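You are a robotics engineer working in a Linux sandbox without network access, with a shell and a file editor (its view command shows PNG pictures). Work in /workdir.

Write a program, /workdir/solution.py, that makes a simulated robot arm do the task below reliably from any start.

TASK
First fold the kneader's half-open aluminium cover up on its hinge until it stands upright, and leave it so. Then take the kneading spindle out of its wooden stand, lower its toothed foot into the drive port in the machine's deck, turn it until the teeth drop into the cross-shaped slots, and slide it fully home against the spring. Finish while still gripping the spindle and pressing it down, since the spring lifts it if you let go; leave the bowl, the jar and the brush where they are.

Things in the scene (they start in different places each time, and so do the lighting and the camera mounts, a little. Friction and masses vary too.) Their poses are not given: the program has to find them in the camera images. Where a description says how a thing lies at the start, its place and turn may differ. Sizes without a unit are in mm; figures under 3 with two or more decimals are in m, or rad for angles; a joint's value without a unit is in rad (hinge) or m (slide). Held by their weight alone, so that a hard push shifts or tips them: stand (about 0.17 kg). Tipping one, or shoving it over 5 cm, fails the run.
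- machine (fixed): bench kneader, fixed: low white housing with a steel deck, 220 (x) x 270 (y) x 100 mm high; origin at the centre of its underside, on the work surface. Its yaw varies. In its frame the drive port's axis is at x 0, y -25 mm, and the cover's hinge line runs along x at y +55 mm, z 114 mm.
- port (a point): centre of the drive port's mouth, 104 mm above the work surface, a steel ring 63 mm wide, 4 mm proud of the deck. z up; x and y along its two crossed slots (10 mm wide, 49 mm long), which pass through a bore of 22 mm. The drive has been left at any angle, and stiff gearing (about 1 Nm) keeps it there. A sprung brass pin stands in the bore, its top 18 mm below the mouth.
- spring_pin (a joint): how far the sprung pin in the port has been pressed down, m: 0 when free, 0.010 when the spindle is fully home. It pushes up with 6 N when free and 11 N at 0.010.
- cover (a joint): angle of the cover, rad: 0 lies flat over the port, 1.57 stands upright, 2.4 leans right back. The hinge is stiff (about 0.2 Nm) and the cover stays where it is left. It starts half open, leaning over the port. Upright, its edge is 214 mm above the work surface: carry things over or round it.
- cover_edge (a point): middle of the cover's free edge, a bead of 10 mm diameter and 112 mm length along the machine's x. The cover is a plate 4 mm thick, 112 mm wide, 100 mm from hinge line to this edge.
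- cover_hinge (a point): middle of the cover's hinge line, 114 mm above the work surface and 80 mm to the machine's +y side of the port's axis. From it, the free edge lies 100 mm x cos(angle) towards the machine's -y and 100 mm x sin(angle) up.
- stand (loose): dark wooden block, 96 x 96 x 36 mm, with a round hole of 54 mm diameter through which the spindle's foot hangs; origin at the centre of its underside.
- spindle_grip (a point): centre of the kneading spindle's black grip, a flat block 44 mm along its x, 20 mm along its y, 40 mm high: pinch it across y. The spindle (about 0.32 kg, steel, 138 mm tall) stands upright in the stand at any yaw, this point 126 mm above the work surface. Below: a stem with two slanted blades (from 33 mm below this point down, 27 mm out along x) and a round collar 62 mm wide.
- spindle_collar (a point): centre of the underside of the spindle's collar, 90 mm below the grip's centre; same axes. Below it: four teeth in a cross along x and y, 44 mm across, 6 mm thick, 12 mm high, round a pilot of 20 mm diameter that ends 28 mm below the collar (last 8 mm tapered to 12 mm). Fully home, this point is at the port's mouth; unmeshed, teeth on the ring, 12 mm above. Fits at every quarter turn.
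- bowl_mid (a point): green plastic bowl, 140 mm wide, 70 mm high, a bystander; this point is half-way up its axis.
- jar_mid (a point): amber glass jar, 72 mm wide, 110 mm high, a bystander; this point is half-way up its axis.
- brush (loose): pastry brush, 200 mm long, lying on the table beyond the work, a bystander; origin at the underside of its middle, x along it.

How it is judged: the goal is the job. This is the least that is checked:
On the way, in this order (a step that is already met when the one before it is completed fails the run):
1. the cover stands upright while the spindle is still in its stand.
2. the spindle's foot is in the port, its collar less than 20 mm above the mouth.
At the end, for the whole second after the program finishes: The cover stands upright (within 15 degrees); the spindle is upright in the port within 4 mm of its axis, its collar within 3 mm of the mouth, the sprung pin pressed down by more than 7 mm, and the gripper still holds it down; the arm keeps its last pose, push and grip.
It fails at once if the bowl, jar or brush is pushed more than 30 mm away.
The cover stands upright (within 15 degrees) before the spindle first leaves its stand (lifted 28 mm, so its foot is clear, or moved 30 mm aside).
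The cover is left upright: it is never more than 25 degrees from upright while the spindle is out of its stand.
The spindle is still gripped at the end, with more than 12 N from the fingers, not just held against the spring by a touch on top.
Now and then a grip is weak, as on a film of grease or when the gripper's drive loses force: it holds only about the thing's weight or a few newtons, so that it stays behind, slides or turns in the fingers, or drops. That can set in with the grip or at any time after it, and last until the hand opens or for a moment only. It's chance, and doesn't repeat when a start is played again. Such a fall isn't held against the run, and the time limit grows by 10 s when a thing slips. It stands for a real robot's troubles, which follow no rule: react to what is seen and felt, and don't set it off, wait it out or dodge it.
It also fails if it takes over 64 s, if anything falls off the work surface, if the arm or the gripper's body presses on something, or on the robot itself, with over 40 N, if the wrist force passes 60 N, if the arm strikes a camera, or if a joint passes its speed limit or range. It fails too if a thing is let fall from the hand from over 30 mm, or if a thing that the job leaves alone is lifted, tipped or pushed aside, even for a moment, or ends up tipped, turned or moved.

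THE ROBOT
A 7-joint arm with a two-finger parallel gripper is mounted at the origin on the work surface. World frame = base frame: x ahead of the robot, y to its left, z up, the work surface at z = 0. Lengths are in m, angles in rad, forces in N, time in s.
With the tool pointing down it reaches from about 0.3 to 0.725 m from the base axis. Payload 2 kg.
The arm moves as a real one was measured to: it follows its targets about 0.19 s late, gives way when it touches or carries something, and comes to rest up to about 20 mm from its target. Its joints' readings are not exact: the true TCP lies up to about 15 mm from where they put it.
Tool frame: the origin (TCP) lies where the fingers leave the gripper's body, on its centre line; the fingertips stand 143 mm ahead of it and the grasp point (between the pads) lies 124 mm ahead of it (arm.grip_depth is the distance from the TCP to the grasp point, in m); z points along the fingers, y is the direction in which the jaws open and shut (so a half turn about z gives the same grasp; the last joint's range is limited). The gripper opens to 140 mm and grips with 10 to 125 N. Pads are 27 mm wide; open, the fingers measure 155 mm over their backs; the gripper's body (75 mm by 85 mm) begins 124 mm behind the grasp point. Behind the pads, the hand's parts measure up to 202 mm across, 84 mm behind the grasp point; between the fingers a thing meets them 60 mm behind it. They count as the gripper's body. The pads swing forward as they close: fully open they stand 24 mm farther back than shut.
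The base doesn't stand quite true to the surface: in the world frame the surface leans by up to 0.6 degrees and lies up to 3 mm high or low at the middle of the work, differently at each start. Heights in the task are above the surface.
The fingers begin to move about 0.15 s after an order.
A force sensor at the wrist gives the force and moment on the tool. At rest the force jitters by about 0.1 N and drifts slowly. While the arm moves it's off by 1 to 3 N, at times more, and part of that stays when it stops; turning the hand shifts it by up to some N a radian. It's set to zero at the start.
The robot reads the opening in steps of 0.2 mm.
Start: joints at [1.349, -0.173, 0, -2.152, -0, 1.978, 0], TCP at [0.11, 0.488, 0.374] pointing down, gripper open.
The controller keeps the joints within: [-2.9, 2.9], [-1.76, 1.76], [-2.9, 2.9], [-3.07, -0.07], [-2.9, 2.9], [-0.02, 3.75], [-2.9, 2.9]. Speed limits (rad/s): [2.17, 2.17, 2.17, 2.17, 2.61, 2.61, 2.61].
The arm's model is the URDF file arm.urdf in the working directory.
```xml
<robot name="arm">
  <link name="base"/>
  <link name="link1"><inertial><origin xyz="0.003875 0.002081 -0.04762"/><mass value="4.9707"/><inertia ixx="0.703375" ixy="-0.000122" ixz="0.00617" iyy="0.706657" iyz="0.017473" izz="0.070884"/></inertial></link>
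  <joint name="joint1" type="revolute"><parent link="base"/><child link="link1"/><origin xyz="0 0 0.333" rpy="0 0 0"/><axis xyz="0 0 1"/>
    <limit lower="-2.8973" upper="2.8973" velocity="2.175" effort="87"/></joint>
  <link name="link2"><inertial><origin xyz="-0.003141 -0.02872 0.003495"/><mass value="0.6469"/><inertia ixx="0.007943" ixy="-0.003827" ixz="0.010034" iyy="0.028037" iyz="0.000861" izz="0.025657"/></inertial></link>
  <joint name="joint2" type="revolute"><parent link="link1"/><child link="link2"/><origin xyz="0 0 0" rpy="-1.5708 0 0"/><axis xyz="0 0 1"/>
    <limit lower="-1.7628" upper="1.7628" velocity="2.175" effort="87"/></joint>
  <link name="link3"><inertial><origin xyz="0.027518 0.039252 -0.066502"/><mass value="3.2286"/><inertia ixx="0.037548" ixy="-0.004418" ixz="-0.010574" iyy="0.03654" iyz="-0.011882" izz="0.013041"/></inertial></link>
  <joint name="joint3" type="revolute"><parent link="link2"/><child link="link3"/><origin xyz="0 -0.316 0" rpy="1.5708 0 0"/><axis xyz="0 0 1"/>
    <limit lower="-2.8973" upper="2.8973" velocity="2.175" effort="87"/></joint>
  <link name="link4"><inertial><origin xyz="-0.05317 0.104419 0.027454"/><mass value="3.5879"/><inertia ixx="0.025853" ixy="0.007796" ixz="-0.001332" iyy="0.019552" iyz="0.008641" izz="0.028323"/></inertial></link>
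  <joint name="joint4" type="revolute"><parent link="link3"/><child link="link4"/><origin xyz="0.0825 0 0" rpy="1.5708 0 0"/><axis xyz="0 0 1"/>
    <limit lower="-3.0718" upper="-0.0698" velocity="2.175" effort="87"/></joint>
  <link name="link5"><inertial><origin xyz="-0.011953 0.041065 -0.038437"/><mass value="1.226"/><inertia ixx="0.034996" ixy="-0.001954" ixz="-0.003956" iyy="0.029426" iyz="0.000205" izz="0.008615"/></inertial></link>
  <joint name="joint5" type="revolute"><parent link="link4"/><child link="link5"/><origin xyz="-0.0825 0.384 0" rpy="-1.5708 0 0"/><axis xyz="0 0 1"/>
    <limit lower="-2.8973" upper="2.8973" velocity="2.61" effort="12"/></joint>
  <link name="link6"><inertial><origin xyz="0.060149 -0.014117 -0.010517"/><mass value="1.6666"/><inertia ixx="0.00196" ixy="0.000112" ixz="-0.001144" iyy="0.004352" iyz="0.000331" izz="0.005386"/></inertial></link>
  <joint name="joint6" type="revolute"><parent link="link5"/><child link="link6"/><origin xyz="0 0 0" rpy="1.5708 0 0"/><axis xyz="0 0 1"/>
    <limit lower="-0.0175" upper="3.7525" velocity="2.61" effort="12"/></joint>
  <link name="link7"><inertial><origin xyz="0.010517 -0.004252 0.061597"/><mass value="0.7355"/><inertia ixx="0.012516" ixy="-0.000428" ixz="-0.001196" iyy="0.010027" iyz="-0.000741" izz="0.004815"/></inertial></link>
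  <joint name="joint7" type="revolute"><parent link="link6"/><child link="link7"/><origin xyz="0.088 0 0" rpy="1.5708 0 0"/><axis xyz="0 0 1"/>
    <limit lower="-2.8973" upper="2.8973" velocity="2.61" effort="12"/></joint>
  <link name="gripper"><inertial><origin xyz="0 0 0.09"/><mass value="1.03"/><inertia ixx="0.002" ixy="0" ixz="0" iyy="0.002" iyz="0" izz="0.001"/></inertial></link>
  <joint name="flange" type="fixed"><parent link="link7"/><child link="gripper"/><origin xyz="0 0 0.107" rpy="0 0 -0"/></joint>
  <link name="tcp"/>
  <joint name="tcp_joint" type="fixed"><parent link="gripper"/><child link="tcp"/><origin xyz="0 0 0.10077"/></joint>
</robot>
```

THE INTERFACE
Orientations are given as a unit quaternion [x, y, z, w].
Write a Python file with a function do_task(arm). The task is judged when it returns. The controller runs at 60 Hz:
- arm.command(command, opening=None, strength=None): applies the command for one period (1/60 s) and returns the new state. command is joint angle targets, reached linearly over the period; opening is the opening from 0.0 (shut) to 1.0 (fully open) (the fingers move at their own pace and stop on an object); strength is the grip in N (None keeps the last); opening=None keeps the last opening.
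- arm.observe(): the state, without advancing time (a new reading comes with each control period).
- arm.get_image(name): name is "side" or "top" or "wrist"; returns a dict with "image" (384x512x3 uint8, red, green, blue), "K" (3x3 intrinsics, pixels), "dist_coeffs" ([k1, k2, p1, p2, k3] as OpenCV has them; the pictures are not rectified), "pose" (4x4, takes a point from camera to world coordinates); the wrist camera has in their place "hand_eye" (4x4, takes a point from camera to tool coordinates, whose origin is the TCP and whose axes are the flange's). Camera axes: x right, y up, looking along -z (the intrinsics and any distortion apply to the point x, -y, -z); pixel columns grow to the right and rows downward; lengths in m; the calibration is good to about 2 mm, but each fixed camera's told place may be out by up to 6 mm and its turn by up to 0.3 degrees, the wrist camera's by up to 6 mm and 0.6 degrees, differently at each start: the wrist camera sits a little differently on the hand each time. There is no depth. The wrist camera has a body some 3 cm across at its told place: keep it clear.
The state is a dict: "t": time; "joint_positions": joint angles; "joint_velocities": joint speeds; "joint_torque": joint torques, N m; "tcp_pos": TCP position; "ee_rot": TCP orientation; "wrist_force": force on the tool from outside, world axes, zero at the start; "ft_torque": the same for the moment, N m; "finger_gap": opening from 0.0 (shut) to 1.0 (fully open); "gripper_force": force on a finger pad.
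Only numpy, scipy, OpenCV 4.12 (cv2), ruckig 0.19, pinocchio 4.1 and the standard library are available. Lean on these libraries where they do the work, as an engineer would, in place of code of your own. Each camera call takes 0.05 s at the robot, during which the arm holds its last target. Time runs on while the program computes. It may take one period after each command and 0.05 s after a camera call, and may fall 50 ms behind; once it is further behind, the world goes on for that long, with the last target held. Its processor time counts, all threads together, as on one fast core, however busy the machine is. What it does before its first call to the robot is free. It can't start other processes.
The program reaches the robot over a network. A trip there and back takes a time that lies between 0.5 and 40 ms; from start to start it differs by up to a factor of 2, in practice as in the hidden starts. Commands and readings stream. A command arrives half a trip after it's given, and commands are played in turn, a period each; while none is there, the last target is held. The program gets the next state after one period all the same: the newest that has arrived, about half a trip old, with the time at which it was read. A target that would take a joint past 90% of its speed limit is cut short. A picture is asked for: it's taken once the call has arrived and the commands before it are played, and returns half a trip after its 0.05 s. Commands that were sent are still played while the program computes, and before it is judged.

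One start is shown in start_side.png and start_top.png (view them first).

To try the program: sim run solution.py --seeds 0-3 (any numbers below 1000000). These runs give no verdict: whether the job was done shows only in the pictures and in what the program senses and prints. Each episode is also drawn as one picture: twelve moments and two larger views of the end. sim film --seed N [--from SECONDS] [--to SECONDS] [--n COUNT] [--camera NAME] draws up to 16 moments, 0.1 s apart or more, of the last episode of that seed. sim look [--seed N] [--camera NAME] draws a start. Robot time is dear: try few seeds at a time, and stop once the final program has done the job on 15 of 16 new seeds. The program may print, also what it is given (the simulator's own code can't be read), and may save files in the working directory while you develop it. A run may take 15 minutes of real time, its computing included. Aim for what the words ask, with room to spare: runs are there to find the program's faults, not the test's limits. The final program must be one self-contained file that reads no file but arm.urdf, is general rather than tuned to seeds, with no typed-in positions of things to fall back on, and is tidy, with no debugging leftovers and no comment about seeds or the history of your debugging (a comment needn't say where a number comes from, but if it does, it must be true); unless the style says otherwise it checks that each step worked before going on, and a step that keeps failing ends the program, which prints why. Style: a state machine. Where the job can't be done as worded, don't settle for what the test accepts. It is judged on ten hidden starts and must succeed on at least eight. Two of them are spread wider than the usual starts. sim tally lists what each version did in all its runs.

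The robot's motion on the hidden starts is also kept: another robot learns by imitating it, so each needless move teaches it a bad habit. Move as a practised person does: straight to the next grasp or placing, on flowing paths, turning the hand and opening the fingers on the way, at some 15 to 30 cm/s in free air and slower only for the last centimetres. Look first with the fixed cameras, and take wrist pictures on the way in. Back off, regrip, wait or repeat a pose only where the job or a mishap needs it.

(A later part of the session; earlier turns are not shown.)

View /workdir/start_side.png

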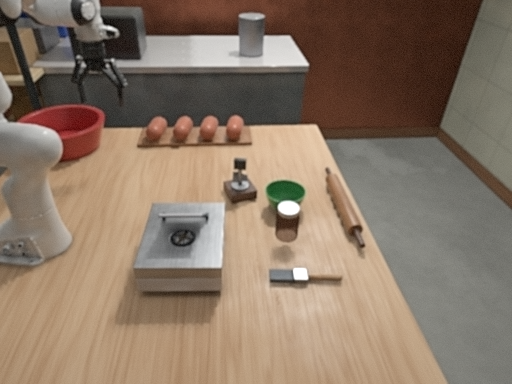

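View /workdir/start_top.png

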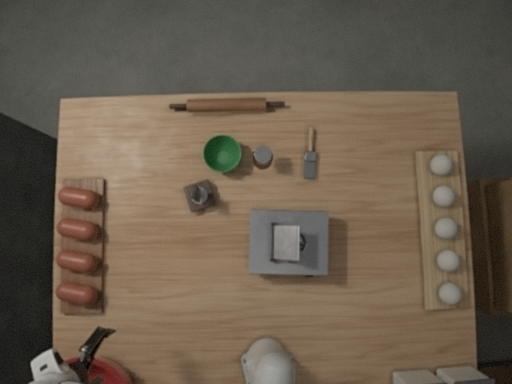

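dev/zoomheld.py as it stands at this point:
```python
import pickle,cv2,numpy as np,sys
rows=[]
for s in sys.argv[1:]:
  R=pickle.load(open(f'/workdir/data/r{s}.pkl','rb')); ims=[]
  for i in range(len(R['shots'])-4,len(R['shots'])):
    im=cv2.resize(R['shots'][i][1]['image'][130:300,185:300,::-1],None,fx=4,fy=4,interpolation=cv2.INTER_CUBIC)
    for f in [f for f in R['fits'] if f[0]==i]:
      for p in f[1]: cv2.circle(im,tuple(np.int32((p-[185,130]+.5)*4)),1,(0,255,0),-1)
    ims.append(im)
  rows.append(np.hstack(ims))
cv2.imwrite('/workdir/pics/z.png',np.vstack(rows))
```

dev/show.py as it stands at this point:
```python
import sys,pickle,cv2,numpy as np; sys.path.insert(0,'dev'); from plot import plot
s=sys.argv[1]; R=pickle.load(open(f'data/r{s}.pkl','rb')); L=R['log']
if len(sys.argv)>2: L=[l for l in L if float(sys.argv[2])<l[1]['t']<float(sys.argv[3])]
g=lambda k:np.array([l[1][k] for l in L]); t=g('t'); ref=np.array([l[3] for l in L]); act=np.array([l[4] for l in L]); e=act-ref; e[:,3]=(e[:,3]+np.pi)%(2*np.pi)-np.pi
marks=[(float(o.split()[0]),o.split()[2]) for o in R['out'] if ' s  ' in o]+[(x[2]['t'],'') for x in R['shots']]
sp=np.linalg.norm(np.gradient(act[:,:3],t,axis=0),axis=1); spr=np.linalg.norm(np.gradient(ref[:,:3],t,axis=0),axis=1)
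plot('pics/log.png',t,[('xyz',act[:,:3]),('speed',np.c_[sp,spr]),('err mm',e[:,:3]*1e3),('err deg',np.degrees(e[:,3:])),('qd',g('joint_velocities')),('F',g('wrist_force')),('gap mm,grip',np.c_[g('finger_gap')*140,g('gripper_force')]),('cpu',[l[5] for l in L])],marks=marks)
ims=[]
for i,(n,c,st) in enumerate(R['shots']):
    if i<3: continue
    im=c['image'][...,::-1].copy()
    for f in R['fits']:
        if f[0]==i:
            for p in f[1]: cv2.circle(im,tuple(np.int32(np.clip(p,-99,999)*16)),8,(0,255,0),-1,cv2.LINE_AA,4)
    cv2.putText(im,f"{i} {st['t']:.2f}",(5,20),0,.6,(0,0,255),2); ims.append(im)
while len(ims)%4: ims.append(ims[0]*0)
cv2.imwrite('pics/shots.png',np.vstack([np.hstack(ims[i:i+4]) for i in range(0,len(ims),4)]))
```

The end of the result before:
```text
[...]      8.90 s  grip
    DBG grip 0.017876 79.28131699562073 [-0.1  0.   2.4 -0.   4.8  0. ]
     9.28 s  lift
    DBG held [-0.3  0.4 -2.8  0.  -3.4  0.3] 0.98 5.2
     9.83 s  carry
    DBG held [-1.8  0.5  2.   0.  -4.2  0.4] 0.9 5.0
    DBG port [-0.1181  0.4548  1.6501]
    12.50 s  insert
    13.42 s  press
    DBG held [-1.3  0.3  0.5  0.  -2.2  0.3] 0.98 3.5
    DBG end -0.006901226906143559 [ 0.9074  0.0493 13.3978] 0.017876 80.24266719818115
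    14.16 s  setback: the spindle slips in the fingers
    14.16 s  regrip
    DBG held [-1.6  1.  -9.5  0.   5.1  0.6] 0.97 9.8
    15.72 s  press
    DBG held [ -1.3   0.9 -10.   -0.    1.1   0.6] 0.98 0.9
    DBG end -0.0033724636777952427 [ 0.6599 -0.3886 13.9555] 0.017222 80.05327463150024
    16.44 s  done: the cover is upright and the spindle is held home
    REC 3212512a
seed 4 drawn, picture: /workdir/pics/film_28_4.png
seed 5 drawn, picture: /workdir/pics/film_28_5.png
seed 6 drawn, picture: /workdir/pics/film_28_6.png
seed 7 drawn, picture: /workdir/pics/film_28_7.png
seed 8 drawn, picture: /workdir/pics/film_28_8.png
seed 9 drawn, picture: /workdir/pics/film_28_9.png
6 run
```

```bash
cd /workdir; cat > dev/zoomheld.py <<'E'
import pickle,cv2,numpy as np,sys
rows=[]
for s in sys.argv[1:]:
  R=pickle.load(open(f'/workdir/data/r{s}.pkl','rb')); ims=[]
  for i in range(7,13):
    if i>=len(R['shots']): ims.append(ims[0]*0); continue
    im=cv2.resize(R['shots'][i][1]['image'][145:295,190:295,::-1],None,fx=3,fy=3,interpolation=cv2.INTER_CUBIC)
    for f in [f for f in R['fits'] if f[0]==i][:1]:
      for p in f[1]: cv2.circle(im,tuple(np.int32((p-[190,145]+.5)*3)),0,(0,255,0),-1)
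    ims.append(im)
  rows.append(np.hstack(ims))
cv2.imwrite('/workdir/pics/z.png',np.vstack(rows))
E
python dev/zoomheld.py 4 8 9 7; python dev/show.py 4 6.5 17
```

View /workdir/pics/z.png

View /workdir/pics/log.png

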